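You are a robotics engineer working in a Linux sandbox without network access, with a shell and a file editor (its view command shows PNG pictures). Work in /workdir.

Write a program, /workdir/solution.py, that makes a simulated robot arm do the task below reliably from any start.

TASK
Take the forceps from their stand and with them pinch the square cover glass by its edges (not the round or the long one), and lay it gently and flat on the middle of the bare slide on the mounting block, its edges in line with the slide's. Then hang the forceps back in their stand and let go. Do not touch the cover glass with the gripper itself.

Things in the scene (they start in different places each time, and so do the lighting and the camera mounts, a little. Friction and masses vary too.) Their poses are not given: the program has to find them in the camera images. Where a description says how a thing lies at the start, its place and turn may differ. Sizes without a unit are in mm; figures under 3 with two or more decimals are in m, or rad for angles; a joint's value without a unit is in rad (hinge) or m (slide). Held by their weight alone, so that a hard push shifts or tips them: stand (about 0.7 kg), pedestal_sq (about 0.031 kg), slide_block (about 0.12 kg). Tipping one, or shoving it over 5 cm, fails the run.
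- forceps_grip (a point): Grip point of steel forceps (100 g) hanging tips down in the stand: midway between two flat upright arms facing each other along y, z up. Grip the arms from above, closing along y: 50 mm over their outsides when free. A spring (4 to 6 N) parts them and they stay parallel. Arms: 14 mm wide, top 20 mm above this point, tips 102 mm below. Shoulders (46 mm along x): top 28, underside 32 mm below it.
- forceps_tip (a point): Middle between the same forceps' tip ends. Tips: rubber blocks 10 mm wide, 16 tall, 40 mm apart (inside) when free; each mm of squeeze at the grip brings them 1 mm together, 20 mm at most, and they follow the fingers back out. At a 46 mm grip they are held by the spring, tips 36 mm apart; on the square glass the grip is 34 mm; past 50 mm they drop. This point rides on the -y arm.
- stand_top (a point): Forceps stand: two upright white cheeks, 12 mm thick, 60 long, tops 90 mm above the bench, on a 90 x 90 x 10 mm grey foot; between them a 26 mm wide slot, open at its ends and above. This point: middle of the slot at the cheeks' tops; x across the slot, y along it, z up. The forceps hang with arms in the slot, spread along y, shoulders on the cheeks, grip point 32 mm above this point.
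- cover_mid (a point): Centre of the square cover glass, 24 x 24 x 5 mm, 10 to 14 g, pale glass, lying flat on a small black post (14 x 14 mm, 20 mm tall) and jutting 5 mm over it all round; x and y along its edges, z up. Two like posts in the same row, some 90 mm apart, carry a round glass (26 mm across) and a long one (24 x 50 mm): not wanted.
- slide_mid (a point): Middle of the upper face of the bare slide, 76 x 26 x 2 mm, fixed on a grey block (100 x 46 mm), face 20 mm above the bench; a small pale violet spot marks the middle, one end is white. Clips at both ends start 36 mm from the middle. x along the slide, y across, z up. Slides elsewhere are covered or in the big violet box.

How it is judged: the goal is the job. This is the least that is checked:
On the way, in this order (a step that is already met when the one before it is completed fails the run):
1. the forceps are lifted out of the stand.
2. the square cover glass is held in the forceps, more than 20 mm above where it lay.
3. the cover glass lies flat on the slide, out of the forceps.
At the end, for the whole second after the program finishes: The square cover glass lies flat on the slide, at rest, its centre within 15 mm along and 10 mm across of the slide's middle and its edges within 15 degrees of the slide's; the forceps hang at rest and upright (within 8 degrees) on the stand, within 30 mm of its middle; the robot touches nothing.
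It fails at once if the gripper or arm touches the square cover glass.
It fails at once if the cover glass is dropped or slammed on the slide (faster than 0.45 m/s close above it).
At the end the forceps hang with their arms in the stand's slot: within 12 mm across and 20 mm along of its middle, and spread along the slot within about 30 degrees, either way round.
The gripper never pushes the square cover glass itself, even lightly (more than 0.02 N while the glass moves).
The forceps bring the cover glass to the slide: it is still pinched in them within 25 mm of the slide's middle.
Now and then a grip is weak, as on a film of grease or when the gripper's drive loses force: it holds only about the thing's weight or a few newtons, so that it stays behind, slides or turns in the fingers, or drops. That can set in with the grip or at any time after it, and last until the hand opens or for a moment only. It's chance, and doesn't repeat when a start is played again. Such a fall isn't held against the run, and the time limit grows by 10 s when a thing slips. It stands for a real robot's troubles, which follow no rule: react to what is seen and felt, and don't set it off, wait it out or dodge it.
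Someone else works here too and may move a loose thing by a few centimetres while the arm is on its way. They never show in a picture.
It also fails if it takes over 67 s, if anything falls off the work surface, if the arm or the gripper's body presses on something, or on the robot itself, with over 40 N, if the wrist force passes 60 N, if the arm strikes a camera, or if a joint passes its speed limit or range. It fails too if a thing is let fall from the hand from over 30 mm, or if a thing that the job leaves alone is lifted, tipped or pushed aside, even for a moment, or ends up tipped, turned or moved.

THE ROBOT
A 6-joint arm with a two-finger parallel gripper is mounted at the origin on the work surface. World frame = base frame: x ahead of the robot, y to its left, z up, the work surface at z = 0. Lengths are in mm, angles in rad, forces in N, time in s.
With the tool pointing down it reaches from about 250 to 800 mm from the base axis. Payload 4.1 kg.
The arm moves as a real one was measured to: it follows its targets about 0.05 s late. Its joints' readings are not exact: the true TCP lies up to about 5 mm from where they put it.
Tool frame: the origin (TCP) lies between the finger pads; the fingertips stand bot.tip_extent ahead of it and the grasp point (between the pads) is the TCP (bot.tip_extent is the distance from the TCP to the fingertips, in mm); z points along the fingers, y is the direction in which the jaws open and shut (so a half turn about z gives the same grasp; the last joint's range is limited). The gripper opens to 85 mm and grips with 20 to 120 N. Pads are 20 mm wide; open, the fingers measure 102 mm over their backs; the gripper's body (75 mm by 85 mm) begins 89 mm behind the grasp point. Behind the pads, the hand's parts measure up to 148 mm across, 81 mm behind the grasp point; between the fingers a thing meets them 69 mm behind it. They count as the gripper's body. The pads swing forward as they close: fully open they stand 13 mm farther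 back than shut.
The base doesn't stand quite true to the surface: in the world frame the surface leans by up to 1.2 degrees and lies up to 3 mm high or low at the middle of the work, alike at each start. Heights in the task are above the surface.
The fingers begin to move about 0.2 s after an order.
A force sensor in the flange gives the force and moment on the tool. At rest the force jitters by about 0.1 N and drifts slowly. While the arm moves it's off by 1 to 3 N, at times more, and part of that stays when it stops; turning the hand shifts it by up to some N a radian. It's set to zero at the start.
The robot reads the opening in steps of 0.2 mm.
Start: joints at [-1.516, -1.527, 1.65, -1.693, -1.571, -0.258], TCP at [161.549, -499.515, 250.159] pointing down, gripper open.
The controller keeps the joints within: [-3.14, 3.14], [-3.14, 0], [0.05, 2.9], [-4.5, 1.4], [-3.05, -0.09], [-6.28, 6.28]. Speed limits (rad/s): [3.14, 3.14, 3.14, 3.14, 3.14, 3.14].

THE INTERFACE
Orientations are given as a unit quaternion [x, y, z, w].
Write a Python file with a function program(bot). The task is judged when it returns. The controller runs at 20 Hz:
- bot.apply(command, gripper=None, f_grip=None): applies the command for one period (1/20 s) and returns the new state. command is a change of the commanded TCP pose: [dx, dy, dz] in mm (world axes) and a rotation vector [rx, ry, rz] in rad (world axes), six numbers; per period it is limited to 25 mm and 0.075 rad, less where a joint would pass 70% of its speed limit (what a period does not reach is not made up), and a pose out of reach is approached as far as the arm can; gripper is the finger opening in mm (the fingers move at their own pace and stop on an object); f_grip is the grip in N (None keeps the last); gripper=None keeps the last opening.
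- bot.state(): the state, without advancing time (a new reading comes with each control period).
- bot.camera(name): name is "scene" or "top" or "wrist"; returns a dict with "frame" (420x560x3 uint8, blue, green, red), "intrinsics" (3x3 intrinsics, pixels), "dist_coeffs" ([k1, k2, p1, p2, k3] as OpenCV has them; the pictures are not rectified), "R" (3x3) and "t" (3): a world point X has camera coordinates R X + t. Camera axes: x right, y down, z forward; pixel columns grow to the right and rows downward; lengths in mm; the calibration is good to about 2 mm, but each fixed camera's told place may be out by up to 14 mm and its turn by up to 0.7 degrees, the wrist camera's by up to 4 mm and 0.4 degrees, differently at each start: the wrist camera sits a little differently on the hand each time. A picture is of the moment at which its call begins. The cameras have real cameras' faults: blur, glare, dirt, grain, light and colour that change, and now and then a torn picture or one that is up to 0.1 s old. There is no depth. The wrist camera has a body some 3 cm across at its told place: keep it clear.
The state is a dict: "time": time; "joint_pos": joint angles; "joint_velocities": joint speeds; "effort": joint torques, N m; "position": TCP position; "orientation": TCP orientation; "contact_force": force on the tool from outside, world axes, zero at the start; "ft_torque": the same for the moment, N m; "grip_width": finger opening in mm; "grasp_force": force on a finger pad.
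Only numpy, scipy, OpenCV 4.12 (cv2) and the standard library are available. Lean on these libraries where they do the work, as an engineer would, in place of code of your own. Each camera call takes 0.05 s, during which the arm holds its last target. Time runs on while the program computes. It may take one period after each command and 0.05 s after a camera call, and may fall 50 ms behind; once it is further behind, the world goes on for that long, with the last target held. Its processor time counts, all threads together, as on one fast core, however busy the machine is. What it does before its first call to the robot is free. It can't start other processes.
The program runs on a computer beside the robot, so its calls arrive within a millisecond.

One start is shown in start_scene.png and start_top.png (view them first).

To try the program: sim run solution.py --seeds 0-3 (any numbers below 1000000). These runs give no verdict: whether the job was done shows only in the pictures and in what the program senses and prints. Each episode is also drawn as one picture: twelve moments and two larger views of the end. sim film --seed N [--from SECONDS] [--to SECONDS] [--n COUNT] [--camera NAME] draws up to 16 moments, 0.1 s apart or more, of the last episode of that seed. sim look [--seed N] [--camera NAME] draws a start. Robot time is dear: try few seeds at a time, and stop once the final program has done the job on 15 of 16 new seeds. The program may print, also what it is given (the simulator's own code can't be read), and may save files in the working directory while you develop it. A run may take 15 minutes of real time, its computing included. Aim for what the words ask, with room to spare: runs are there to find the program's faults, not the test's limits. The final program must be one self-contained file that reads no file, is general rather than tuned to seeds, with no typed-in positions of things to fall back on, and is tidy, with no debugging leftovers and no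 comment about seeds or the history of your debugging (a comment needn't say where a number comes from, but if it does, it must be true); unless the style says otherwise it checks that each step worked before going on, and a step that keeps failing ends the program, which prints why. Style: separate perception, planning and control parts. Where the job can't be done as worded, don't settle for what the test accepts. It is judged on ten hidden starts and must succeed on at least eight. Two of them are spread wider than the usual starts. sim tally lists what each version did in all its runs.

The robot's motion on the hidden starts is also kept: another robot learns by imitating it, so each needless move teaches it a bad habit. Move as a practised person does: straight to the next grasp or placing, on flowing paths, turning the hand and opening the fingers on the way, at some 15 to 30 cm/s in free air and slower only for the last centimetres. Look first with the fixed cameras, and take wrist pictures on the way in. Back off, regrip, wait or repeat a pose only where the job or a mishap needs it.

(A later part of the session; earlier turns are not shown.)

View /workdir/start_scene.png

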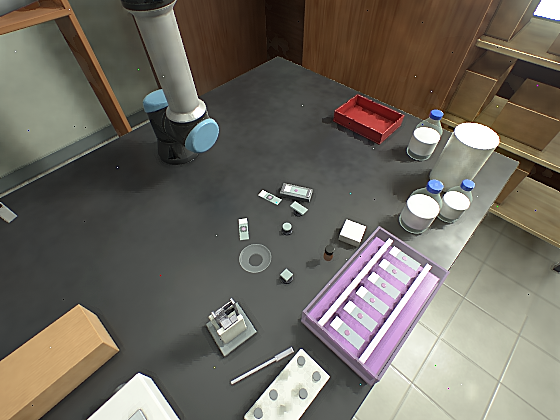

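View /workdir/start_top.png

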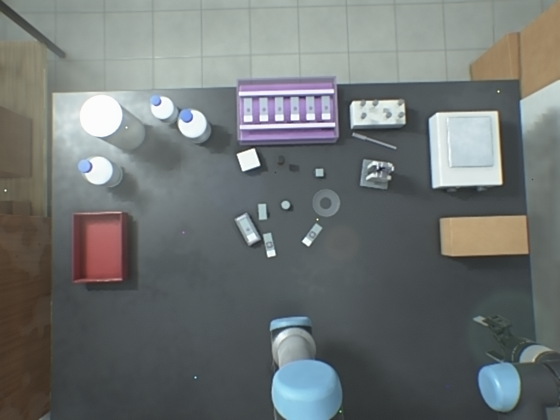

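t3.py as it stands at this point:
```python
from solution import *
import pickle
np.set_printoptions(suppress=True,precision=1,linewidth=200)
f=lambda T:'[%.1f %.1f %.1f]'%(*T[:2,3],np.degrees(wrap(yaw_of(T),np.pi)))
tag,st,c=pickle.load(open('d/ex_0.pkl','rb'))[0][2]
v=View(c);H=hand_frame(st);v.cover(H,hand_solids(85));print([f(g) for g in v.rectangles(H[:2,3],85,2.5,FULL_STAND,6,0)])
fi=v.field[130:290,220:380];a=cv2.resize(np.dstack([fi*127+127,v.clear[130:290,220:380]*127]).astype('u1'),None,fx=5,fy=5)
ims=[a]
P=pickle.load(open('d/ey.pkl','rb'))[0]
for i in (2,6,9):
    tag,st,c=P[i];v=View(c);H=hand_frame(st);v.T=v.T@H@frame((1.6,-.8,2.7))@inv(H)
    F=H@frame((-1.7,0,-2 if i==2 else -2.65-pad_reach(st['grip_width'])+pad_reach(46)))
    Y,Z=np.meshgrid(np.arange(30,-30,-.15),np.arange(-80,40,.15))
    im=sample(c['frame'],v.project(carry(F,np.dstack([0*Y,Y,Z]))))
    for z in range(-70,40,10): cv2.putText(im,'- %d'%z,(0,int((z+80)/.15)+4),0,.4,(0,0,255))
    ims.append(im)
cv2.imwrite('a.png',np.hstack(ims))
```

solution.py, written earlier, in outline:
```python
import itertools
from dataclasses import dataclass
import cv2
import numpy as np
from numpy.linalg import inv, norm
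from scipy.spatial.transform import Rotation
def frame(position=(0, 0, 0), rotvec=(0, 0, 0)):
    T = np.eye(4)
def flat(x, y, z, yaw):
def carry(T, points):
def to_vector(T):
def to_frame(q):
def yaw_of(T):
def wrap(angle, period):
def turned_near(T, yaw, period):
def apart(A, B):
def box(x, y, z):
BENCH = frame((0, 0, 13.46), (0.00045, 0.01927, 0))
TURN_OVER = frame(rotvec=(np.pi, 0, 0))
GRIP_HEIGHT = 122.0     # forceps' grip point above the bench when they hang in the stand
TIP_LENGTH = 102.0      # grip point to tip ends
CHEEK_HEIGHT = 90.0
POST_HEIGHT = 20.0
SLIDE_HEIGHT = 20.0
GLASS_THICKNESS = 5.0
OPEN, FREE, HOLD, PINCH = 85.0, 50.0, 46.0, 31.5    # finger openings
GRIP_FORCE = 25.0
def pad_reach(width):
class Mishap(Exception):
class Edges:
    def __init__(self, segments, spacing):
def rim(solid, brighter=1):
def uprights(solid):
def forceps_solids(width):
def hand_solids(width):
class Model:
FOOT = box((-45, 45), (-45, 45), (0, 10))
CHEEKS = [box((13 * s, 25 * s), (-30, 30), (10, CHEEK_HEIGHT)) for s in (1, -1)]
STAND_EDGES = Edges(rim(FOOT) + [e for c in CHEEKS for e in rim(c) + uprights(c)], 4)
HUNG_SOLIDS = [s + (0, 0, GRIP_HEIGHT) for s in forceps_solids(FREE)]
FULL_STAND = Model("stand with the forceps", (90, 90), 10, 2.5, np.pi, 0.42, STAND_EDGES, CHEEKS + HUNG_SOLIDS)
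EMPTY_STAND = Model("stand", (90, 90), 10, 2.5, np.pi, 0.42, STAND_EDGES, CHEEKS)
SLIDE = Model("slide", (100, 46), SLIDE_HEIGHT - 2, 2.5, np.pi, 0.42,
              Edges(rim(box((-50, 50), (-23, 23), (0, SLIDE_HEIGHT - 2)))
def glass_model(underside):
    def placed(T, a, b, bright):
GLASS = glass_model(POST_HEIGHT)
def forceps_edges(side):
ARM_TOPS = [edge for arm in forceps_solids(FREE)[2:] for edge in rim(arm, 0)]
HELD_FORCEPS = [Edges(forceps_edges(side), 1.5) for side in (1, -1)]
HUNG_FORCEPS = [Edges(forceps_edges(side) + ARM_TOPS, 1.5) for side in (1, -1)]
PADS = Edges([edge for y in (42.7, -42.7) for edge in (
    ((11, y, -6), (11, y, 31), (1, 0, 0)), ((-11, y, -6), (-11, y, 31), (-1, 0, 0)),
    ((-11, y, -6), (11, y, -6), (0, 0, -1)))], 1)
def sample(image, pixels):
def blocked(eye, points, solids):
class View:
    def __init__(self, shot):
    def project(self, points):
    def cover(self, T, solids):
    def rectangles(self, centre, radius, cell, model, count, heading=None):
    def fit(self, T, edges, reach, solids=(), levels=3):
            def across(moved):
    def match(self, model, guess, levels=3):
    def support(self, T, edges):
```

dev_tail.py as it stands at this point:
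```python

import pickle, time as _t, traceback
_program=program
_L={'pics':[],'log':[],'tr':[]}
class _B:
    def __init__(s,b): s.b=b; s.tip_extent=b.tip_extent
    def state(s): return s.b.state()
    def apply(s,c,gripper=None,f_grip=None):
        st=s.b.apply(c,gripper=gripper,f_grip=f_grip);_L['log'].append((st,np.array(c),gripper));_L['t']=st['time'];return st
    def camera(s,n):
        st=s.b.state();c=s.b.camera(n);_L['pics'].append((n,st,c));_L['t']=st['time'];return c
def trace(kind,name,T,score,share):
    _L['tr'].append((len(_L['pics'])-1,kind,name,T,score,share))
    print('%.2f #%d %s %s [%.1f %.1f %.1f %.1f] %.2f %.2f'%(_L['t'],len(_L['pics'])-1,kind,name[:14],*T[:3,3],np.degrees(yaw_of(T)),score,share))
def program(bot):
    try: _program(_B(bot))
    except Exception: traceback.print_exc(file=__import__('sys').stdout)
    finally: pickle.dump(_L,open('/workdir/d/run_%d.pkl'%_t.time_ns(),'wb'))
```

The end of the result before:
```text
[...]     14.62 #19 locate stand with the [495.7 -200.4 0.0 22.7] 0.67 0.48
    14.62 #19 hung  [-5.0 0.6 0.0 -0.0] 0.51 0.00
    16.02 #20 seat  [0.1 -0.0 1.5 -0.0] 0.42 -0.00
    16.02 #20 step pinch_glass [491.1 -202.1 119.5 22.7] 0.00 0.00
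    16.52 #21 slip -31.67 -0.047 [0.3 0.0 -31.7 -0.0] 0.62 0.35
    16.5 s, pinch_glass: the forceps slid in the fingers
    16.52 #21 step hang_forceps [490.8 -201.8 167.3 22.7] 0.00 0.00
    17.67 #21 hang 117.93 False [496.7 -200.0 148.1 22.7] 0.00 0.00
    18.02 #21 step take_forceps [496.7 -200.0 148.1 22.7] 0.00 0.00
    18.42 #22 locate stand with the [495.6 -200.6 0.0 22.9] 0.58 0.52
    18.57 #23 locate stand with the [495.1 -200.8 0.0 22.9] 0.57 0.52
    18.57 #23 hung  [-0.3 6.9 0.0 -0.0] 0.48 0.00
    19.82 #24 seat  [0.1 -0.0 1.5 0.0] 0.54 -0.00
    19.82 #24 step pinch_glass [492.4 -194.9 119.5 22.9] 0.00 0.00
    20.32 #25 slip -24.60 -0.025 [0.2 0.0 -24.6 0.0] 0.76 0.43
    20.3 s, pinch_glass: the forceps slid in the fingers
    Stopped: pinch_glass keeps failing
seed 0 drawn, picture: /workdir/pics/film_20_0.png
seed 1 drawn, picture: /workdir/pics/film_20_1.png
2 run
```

```bash
cd /workdir; cat > show.py <<'E'
import pickle,glob,cv2,numpy as np,sys
# args: run:pic,pic ...
fs=sorted(glob.glob('d/run_*.pkl'));ims=[]
full='-f' in sys.argv
for a in sys.argv[1:]:
    if a=='-f':continue
    r,ps=a.split(':');L=pickle.load(open(fs[int(r)],'rb'))
    for p in ps.split(','):
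        im=L['pics'][int(p)][2]['frame']
        im=cv2.resize(im,(480,360)) if full else cv2.resize(im[140:320,210:390],(480,480),interpolation=cv2.INTER_CUBIC)
        ims.append(cv2.putText(im,r+':'+p,(5,20),0,.7,(0,0,255),2))
while len(ims)%4: ims.append(ims[0]*0)
cv2.imwrite('a.png',np.vstack([np.hstack(ims[i:i+4]) for i in range(0,len(ims),4)]))
E
python3 show.py 0:7,8,9,12,19,20,24,28 1:7,8,9,11,12,13,16,17
```

View /workdir/a.png

```text
Traceback (most recent call last):
  File "/workdir/show.py", line 9, in <module>
    im=L['pics'][int(p)][2]['frame']
       ~~~~~~~~~^^^^^^^^
IndexError: list index out of range
```

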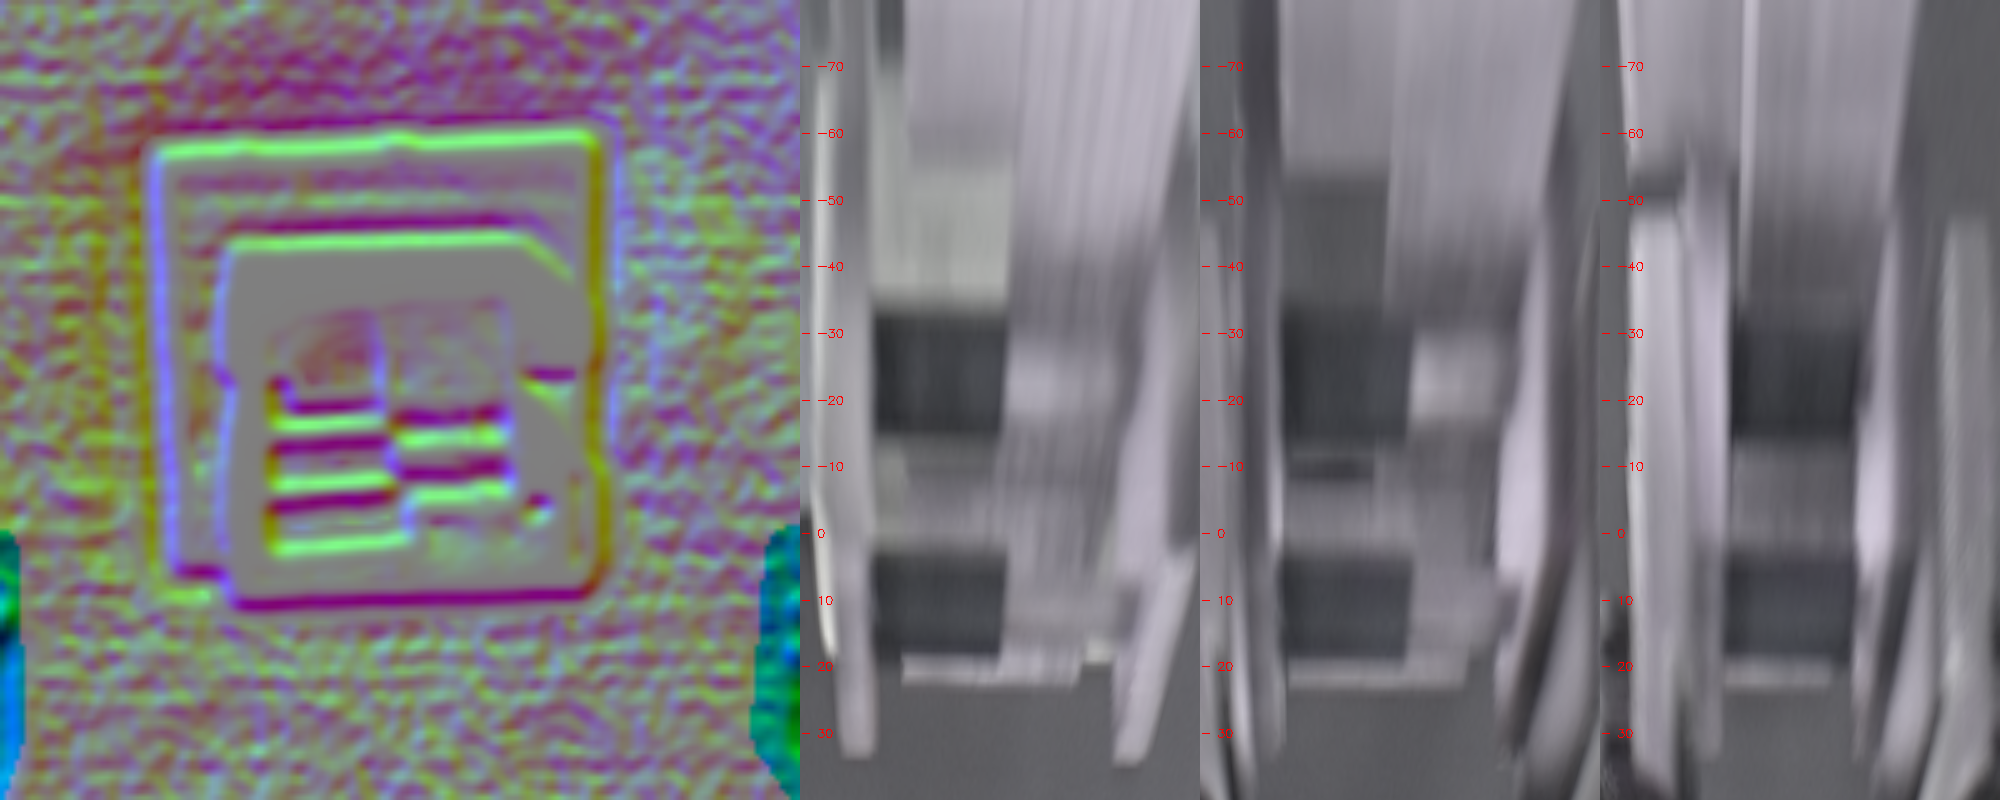

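```bash
cd /workdir; python3 - <<'E'
import glob,os
a=sorted(glob.glob('d/run_*.pkl'));os.rename(a[0],'d/r_1a.pkl');os.rename(a[1],'d/r_0a.pkl')
s=open('dev_tail.py').read()
s=s.replace("finally: pickle.dump(_L,open('/workdir/d/run_%d.pkl'%_t.time_ns(),'wb'))","finally:\n        i='%x'%(int.from_bytes(__import__('os').urandom(3),'big'));print('LOG',i);pickle.dump(_L,open('/workdir/d/run_%s.pkl'%i,'wb'))")
open('dev_tail.py','w').write(s)
s=open('show.py').read().replace("open(fs[int(r)],'rb')","open('d/r_%s.pkl'%r,'rb')");open('show.py','w').write(s)
E
cat > go.sh <<'E'
# go.sh seeds tag [extra]
cat solution.py dev_tail.py $3 > dev.py; sim run dev.py --seeds $1 > out_$2.txt
awk -v t=$2 '/^seed [0-9]+: /{s=$2;sub(":","",s)} /LOG /{system("mv d/run_"$2".pkl d/r_"s t".pkl")}' out_$2.txt
E
python3 show.py 0a:7,8,9,12,19,20,24,28 1a:7,8,9,11,12,13,16,17
```

View /workdir/a.png

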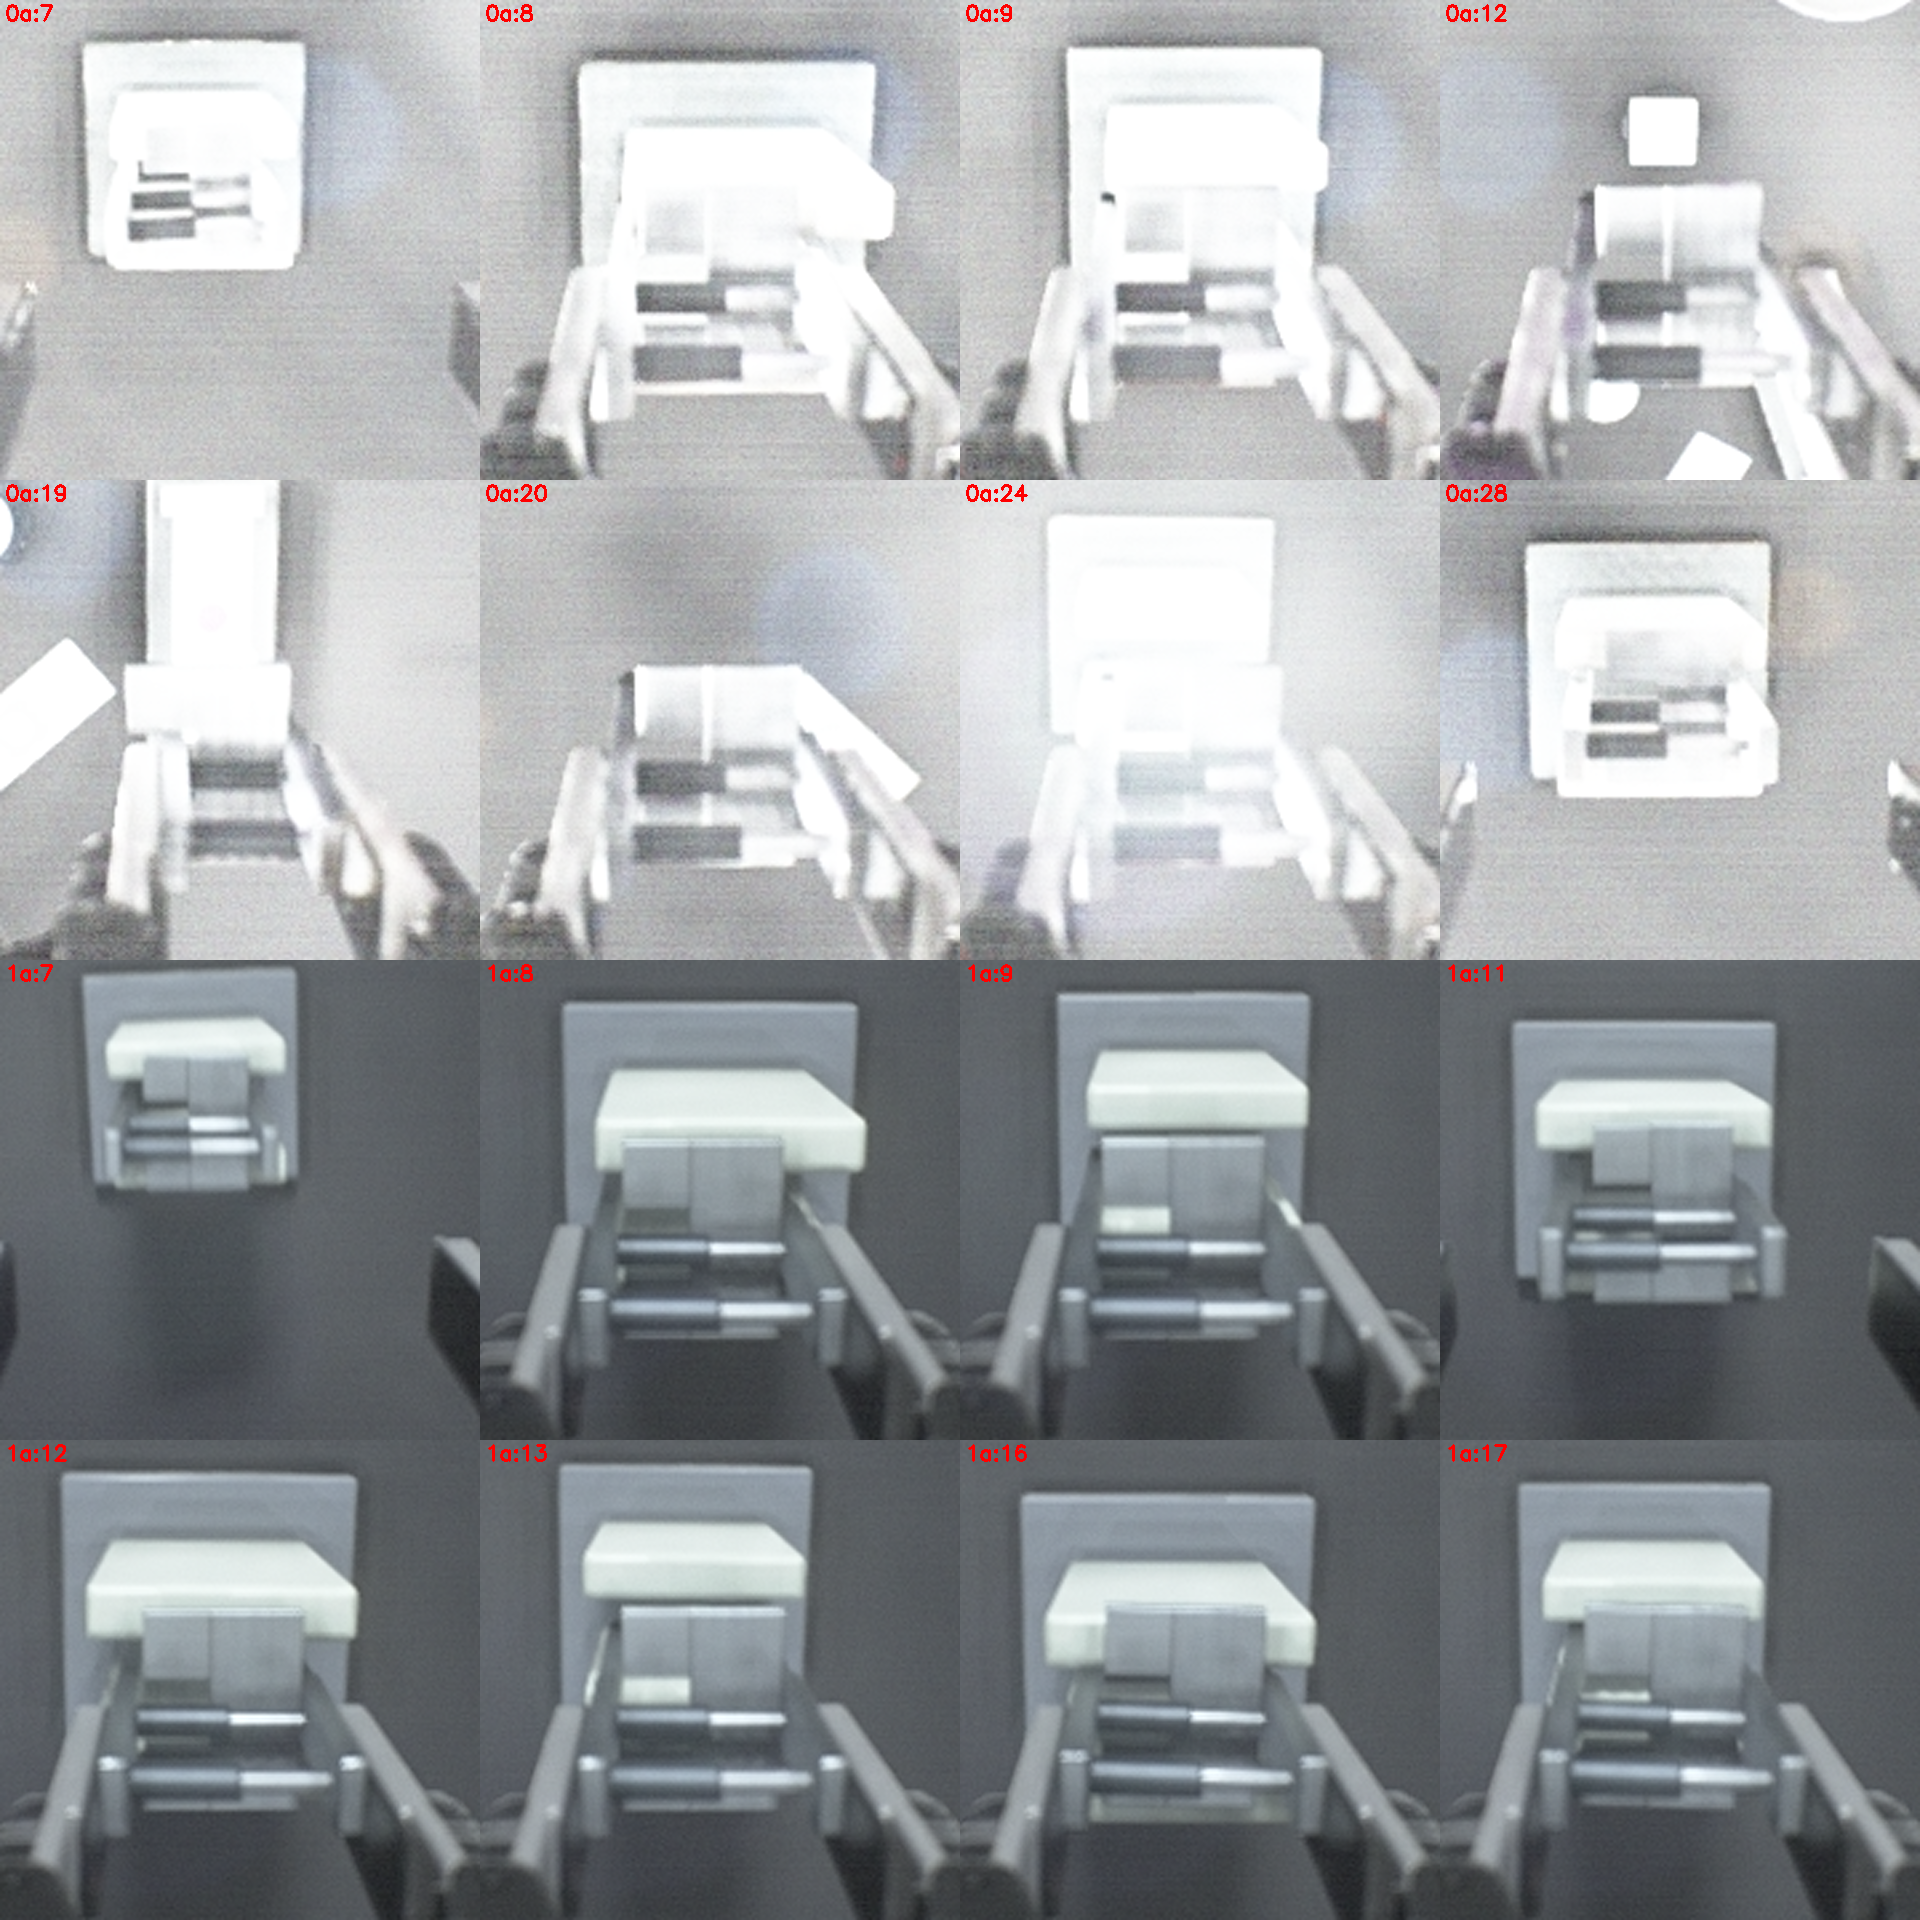

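```bash
cd /workdir; cat > rp.py <<'E'
from solution import *
import pickle
np.set_printoptions(suppress=True,precision=2,linewidth=200)
class Fake:
    def __init__(s,name): s.L=pickle.load(open('d/r_%s.pkl'%name,'rb'));s.i=0
    def state(s): return s.L['pics'][s.i][1]
    def camera(s,n): s.i+=1;return s.L['pics'][s.i-1][2]
def load(name):
    b=Fake(name);e=Eyes(b);e.calibrate()
    def get(i):
        b.i=i;v,h,w=e.wrist();v.bgr=b.L['pics'][i][2]['frame'];return v,h,w
    return b.L,get,e
E
cat > t3.py <<'E'
from rp import *
L,get,e=load('1a');print(e.mount[:3,3])
ims=[]
for i,F0 in ((11,None),(12,0)):
  v,h,w=get(i)
  F=flat(495,-201.1,122,np.radians(23.2))@frame((-3.5,1,0)) if F0 is None else h@frame((0,0,1.5))
  for z in (-28,20,11):
    Y,X=np.meshgrid(np.arange(32,-32,-.1),np.arange(32,-32,-.1))
    im=sample(v.bgr,v.project(carry(F,np.dstack([X,Y,0*X+z]))))
    im=cv2.convertScaleAbs(im,alpha=1.6,beta=-70)
    for k in range(-30,31,5):
        p=int((32-k)*10);cv2.line(im,(p,0),(p,640),(0,0,150) if k%10==0 else (120,60,0));cv2.line(im,(0,p),(640,p),(0,0,150) if k%10==0 else (120,60,0));cv2.putText(im,str(k),(0,p),0,.4,(0,255,255));cv2.putText(im,str(k),(p,12),0,.4,(0,255,255))
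    ims.append(im)
cv2.imwrite('a.png',np.vstack([np.hstack(ims[:3]),np.hstack(ims[3:])]))
E
python3 t3.py
```

View /workdir/a.png

```text
[-0.18  1.92  1.92]
```

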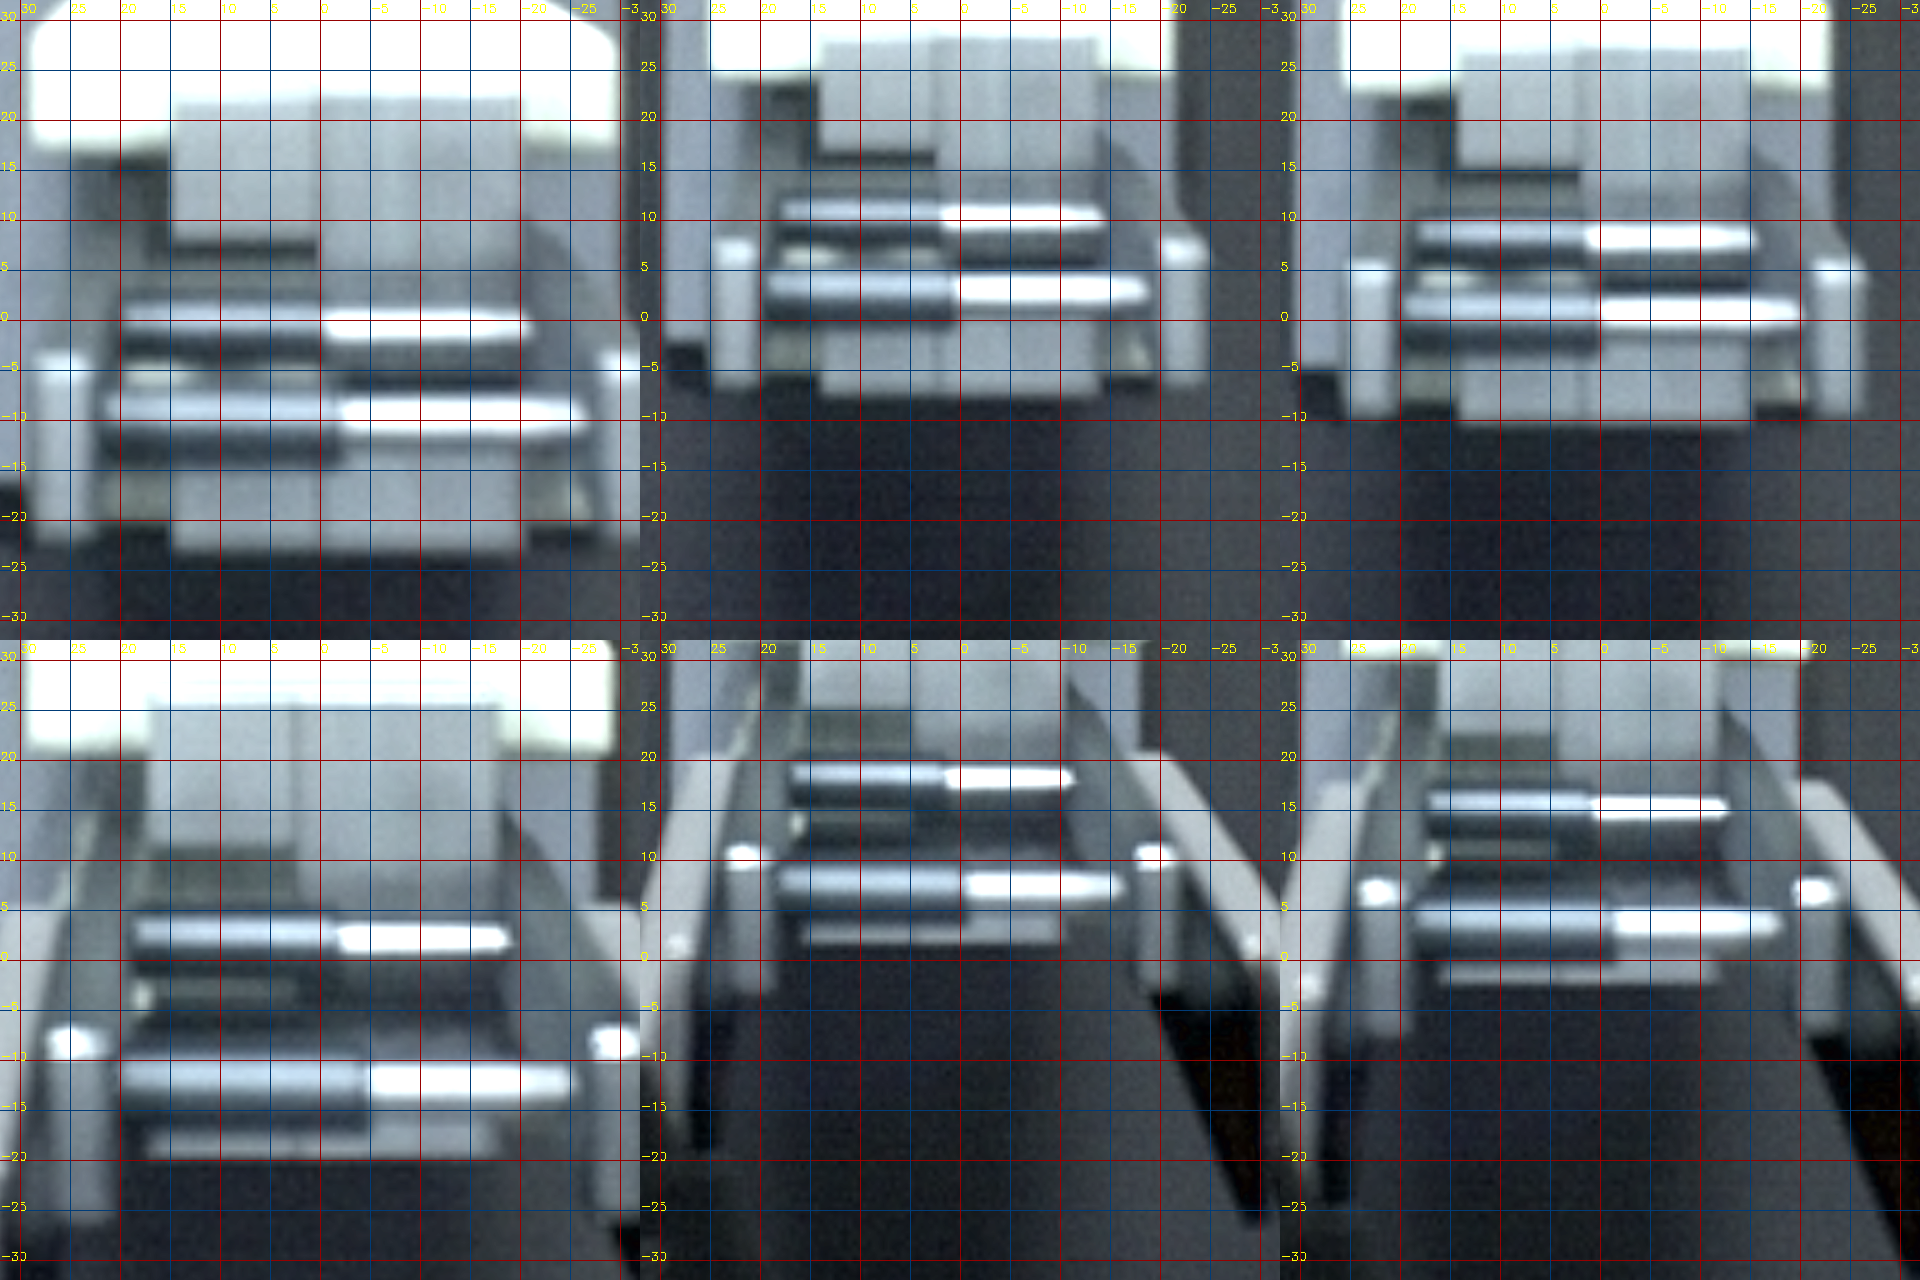

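```bash
cd /workdir; cat > t4.py <<'E'
from rp import *
import sys
def fedges(side,width):
    h=width/2;o=25-h
    seg=[]
    def across(x,z,y0,y1): seg.append(((x,side*y0,z),(x,side*y1,z),(0,0,0)))
    def along(y,z,x0,x1): seg.append(((x0,side*y,z),(x1,side*y,z),(0,0,0)))
    for s in (1,-1):
        across(23*s,-28,o-20,o+15)
        along(o-20,-28,9*s,23*s);along(o+15,-28,9*s,23*s)
        for z in (11,-25):
            across(3.1*s,z-1.1*s,-o,h-5)
            if o<8: across(2*s,z-.7*s,5-h,-o)
    across(8.5,-28,o,o+15)
    for z in (11,-25): along(-o,z,-3,3)
    for arm in forceps_solids(width)[2:]: seg+=rim(arm,0)
    return Edges(seg,1.2)
def sol(side,w): return [box((-2.5,2.5),(side*(w/2-25),side*(w/2-5)),(z-2,z+2)) for z in (11,-25)]+forceps_solids(w)[2:]
if __name__=='__main__':
 for name in sys.argv[1:]:
  L,get,e=load(name);seen=None
  for i,kind,nm,T,sc,sh in L['tr']:
    if kind=='locate' and nm.startswith('stand with'):
        v,h,w=get(i);S=turned_near(T,yaw_of(h),np.pi)@frame((0,0,122));o=[]
        for side in (1,-1):
            F,s,_=v.fit(S,fedges(side,50),{0:7,1:8},sol(side,50),2);o.append('%s %.2f'%((inv(S)@F)[:2,3],s))
        print(name,i,'hung',*o)
    if kind=='seat':
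        v,h,w=get(i);S=h@frame((0,0,1.5));o=[];fits=[]
        for side in (1,-1):
            F,s,_=v.fit(S,fedges(side,w),{0:7,1:1.5},sol(side,w),2);o.append('%s %.2f'%((inv(S)@F)[:2,3],s));fits.append((s,side,inv(h)@F))
        print(name,i,'seat',*o);_,side,seen=max(fits,key=lambda a:a[0]);sd=side
    if kind=='slip':
        v,h,w=get(i);S=h@Hold.swing(w)@seen;E=fedges(sd,w);o=[]
        for F0,r in ((S,{2:1.5,4:.02}),(S@frame((0,0,-10)),{2:20,4:.2})):
            F,s,_=v.fit(F0,E,r,sol(sd,w),2);d=to_vector(inv(S)@F);o.append('%.1f %.3f %.2f |'%(d[2],d[4],s))
        print(name,i,'   slip',*o)
E
python3 t4.py 0a 1a
```

```text
0a 5 hung [-0.89  6.03] 0.37 [-2.19 -2.72] 0.27
0a 6 hung [-0.28  5.87] 0.39 [-0.28  5.87] 0.36
0a 7 hung [ 0.61 -3.79] 0.32 [-0.23  8.53] 0.34
0a 8 seat [-0.14 -0.81] 0.50 [-2.01 -0.73] 0.44
0a 9    slip -0.3 -0.008 0.52 | -0.3 -0.008 0.52 |
0a 10    slip -1.0 -0.017 0.51 | -1.1 -0.027 0.52 |
0a 11    slip -0.6 -0.022 0.52 | -0.7 -0.020 0.52 |
0a 12    slip -0.4 -0.013 0.49 | -0.7 -0.019 0.49 |
0a 13    slip -0.4 0.011 0.49 | -0.4 0.011 0.49 |
0a 14    slip -0.3 -0.009 0.50 | -0.3 -0.009 0.49 |
0a 15    slip -1.5 -0.021 0.47 | -1.6 -0.023 0.47 |
0a 16    slip -1.5 -0.022 0.47 | -1.6 -0.025 0.47 |
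0a 17    slip -1.3 -0.012 0.46 | -1.3 -0.012 0.46 |
0a 18    slip -1.1 -0.014 0.51 | -1.2 -0.015 0.51 |
0a 19    slip -1.5 -0.022 0.51 | -1.6 -0.025 0.51 |
0a 20    slip -1.6 -0.022 0.26 | 6.1 -0.183 0.35 |
0a 21    slip -0.3 -0.010 0.50 | -0.4 -0.015 0.50 |
0a 22    slip 0.1 -0.017 0.52 | -0.0 -0.016 0.52 |
0a 23    slip 0.0 0.005 0.53 | 0.0 0.005 0.53 |
0a 24    slip 0.1 0.006 0.46 | 0.1 0.005 0.46 |
0a 25    slip 1.5 -0.022 0.31 | 8.3 -0.004 0.55 |
0a 26    slip -0.9 -0.022 0.33 | 8.7 -0.012 0.55 |
0a 27    slip -1.4 -0.021 0.35 | 8.1 -0.013 0.58 |
0a 28 hung [3.31 0.21] 0.48 [3.03 0.21] 0.43
1a 5 hung [-4.2   3.09] 0.52 [ 0.05 -1.49] 0.49
1a 6 hung [-2.75  3.41] 0.60 [-2.01  3.41] 0.59
1a 7 hung [-2.75  3.41] 0.69 [-4.53 -1.23] 0.58
1a 8 seat [0.61 0.31] 0.56 [ 3.5  -0.38] 0.53
1a 9    slip -1.5 0.019 0.59 | -4.8 -0.131 0.58 |
1a 10 hung [-4.06  0.91] 0.65 [-5.23  0.96] 0.50
1a 11 hung [-3.97  1.12] 0.66 [-4.53  5.76] 0.46
1a 12 seat [2.75 0.28] 0.60 [ 1.82 -0.28] 0.48
1a 13    slip -0.3 0.001 0.59 | -4.3 -0.149 0.60 |
1a 14 hung [2.57 0.64] 0.56 [5.46 0.69] 0.52
1a 15 hung [2.57 0.48] 0.57 [5.32 0.75] 0.52
1a 16 seat [ 0.47 -0.19] 0.53 [ 6.16 -0.33] 0.51
1a 17    slip -0.5 0.009 0.48 | -6.0 -0.204 0.60 |
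1a 18 hung [0.89 0.48] 0.57 [1.73 0.53] 0.59
1a 19 hung [-0.89  0.64] 0.65 [1.49 0.69] 0.55
1a 20 seat [4.11 0.16] 0.60 [ 2.89 -0.46] 0.49
1a 21    slip -1.6 -0.022 0.45 | -8.3 0.000 0.63 |
1a 22 hung [-0.79  7.04] 0.46 [4.85 7.04] 0.48
1a 23 hung [-0.    6.93] 0.49 [-0.19  6.88] 0.47
1a 24 seat [6.02 1.49] 0.53 [ 5.88 -0.26] 0.51
1a 25    slip 0.2 -0.005 0.53 | 2.1 -0.147 0.56 |
```

```bash
cd /workdir; cat > t5.py <<'E'
from rp import *
import sys,time
def probes(width):
    o=25-width/2
    lines=[(x,-28,(-8,-2)) for x in np.arange(7,26,.5)]+[(x,-28,(2,8)) for x in np.arange(7,26,.5)]
    for z in (11,-25):
        for ys in ((-9,-3),(3,9)): lines+=[(x,z,ys) for x in np.arange(-5,5.1,.5)]
    for s in (1,-1): lines+=[(x,20,(s*(width/2-3.5),s*(width/2-1.5))) for x in np.arange(-9,9.1,1)]
    lines+=[(x,-28,(-8,8)) for x in np.arange(-25,-21,.25)]
    return np.array([[(x,y,z) for y in np.linspace(*ys,3)] for x,z,ys in lines])
def sig(v,Ts,w):
    P=probes(w);Q=np.einsum('nij,pkj->npki',Ts[:,:3,:3],P)+Ts[:,None,None,:3,3]
    s=sample(v.field[...,1].copy(),v.project(Q).reshape(len(Ts),-1,2)).reshape(len(Ts),len(P),-1).mean(2)
    return s/norm(s,axis=1,keepdims=True)
def ends(w):
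    seg=[((x,-11,-28),(x,11,-28),(0,0,0)) for x in (23,-23)]+[((x,s*(w/2-5),20),(x,s*w/2,20),(0,0,0)) for x in (7,-7) for s in (1,-1) for _ in range(2)]
    return Edges(seg,1)
for name in sys.argv[1:]:
  L,get,e=load(name);seen=None
  for i,kind,nm,T,sc,sh in L['tr']:
    if kind=='locate' and nm.startswith('stand with'):
        v,h,w=get(i);S=turned_near(T,yaw_of(h),np.pi)@frame((0,0,122))
        F,s,_=v.fit(S,Edges(forceps_edges(1)[:2]+ARM_TOPS,1.2),{0:6.5,1:8},levels=2);print(name,i,'hung',(inv(S)@F)[:2,3],round(s,2))
    if kind in('seat','slip'):
        v,h,w=get(i);S=h@Hold.swing(w)@frame((0,0,1.5))
        F,s,_=v.fit(S,ends(w),{0:7},levels=2);x=(inv(S)@F)[0,3]
        if kind=='seat':
            seen=frame((x,0,1.5));first=last=sig(v,(h@Hold.swing(w)@seen)[None],w)[0];print(name,i,'seat %.1f %.2f'%(x,s));continue
        G=[(z,a) for z in np.arange(-25,10,.5) for a in np.arange(-.12,.121,.02)]
        Ts=np.array([h@Hold.swing(w)@frame((0,0,z),(0,a,0))@seen for z,a in G]);Sg=sig(v,Ts,w);k0=np.argmin([abs(z)+abs(a) for z,a in G])
        o=''
        for ref in (first,last):
            c=Sg@ref;k=c.argmax();o+='%5.1f %5.2f  %.2f (%.2f) |'%(*G[k],c[k],c[k0])
        last=Sg[k0];st=L['pics'][i][1];lg=[l[0] for l in L['log'] if l[0]['time']<=st['time']+.001]
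        print(name,i,'   x %.1f %.2f |'%(x,s),o,'w',round(w),'v',((lg[-1]['position']-lg[-2]['position'])/(lg[-1]['time']-lg[-2]['time'])).round())
E
python3 t5.py 0a 1a
```

```text
0a 5 hung [-1.69 -2.61] 0.33
0a 6 hung [-1.56  5.76] 0.35
0a 7 hung [-1.65  8.43] 0.41
0a 8 seat 1.0 0.39
0a 9    x 0.3 0.42 |   0.0  0.00  0.89 (0.89) |  0.0  0.00  0.89 (0.89) | w 46 v [  5.   0. 202.]
0a 10    x 1.6 0.54 |  -0.5  0.00  0.63 (0.63) | -0.5  0.00  0.62 (0.61) | w 46 v [ 100. -240.   -2.]
0a 11    x 1.2 0.52 |   0.0  0.00  0.57 (0.57) |  0.0  0.00  0.91 (0.91) | w 46 v [ 100. -239.   -2.]
0a 12    x 1.6 0.49 |   0.0  0.00  0.50 (0.50) |  0.0  0.00  0.95 (0.95) | w 46 v [ 29. -70.   0.]
0a 13    x 1.7 0.50 |  -0.5  0.00  0.54 (0.53) |  0.0  0.00  0.90 (0.90) | w 46 v [  -7.   -2. -151.]
0a 14    x 1.3 0.45 |  -0.5  0.00  0.61 (0.60) |  0.0  0.00  0.86 (0.86) | w 46 v [ -1.   0. -54.]
0a 15    x 1.4 0.52 |   0.0 -0.02  0.38 (0.38) |  0.0  0.00  0.53 (0.53) | w 32 v [-0. -0.  0.]
0a 16    x 1.4 0.49 |  -0.5 -0.02  0.39 (0.38) |  0.0  0.00  0.98 (0.98) | w 32 v [ -0.  -5. 186.]
0a 17    x 1.5 0.39 |  -1.0  0.00  0.39 (0.35) |  0.0  0.00  0.86 (0.86) | w 32 v [-237. -109.    5.]
0a 18    x 0.9 0.43 |  -0.5  0.00  0.41 (0.41) |  0.0  0.00  0.88 (0.88) | w 32 v [-95. -44.   3.]
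0a 19    x 0.9 0.40 |  -3.5 -0.10  0.43 (0.38) |  0.0  0.00  0.98 (0.98) | w 32 v [ -21.  -24. -106.]
0a 20    x 4.0 0.47 |  -5.0  0.00  0.30 (0.01) | -5.0  0.00  0.65 (0.35) | w 46 v [-31. 258.   1.]
0a 21    x 1.2 0.51 |   0.0  0.00  0.68 (0.68) |  6.5  0.08  0.54 (0.10) | w 46 v [-4. 56. 38.]
0a 22    x 1.2 0.48 |   0.0  0.00  0.68 (0.68) |  0.0  0.00  0.98 (0.98) | w 46 v [-7. 58. -0.]
0a 23    x 1.2 0.54 |  -0.5  0.00  0.66 (0.65) |  0.0  0.00  0.94 (0.94) | w 46 v [-32. 254.   1.]
0a 24    x 0.3 0.34 |   0.0  0.00  0.83 (0.83) |  0.0  0.00  0.78 (0.78) | w 46 v [-8. 79. -0.]
0a 25    x -4.4 0.43 |   8.5  0.00  0.63 (-0.06) |  8.0  0.02  0.64 (-0.01) | w 46 v [-2. -1. 15.]
0a 26    x -4.4 0.42 |   8.0  0.02  0.62 (-0.04) |  0.0  0.00  0.97 (0.97) | w 46 v [-1.  1. -3.]
0a 27    x -4.3 0.41 |   8.5  0.02  0.62 (0.01) |  0.0  0.00  0.86 (0.86) | w 46 v [2. 3. 0.]
0a 28 hung [-0.17  0.11] 0.39
1a 5 hung [-3.86  3.04] 0.55
1a 6 hung [-3.42  3.52] 0.64
1a 7 hung [-3.12  7.52] 0.66
1a 8 seat 0.3 0.59
1a 9    x 2.4 0.67 |   0.0  0.00  0.83 (0.83) |  0.0  0.00  0.83 (0.83) | w 46 v [  5.  -1. 203.]
1a 10 hung [-4.03  0.91] 0.65
1a 11 hung [-3.25  1.12] 0.64
1a 12 seat 2.7 0.62
1a 13    x 4.8 0.60 |   0.0  0.00  0.80 (0.80) |  0.0  0.00  0.80 (0.80) | w 46 v [  5.  -1. 203.]
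1a 14 hung [5.33 0.8 ] 0.63
1a 15 hung [4.51 0.75] 0.64
1a 16 seat 5.4 0.58
1a 17    x 3.7 0.59 |   0.0  0.00  0.93 (0.93) |  0.0  0.00  0.93 (0.93) | w 46 v [  5.  -1. 203.]
1a 18 hung [1.3  0.59] 0.8
1a 19 hung [-0.78  0.75] 0.68
1a 20 seat 4.1 0.61
1a 21    x 5.6 0.37 |  -7.0  0.00  0.91 (-0.05) | -7.0  0.00  0.91 (-0.05) | w 46 v [  5.  -1. 202.]
1a 22 hung [4.81 7.09] 0.61
1a 23 hung [-0.26  6.93] 0.46
1a 24 seat 5.4 0.61
1a 25    x 3.9 0.61 |   0.0  0.00  0.93 (0.93) |  0.0  0.00  0.93 (0.93) | w 46 v [  5.  -1. 203.]
```

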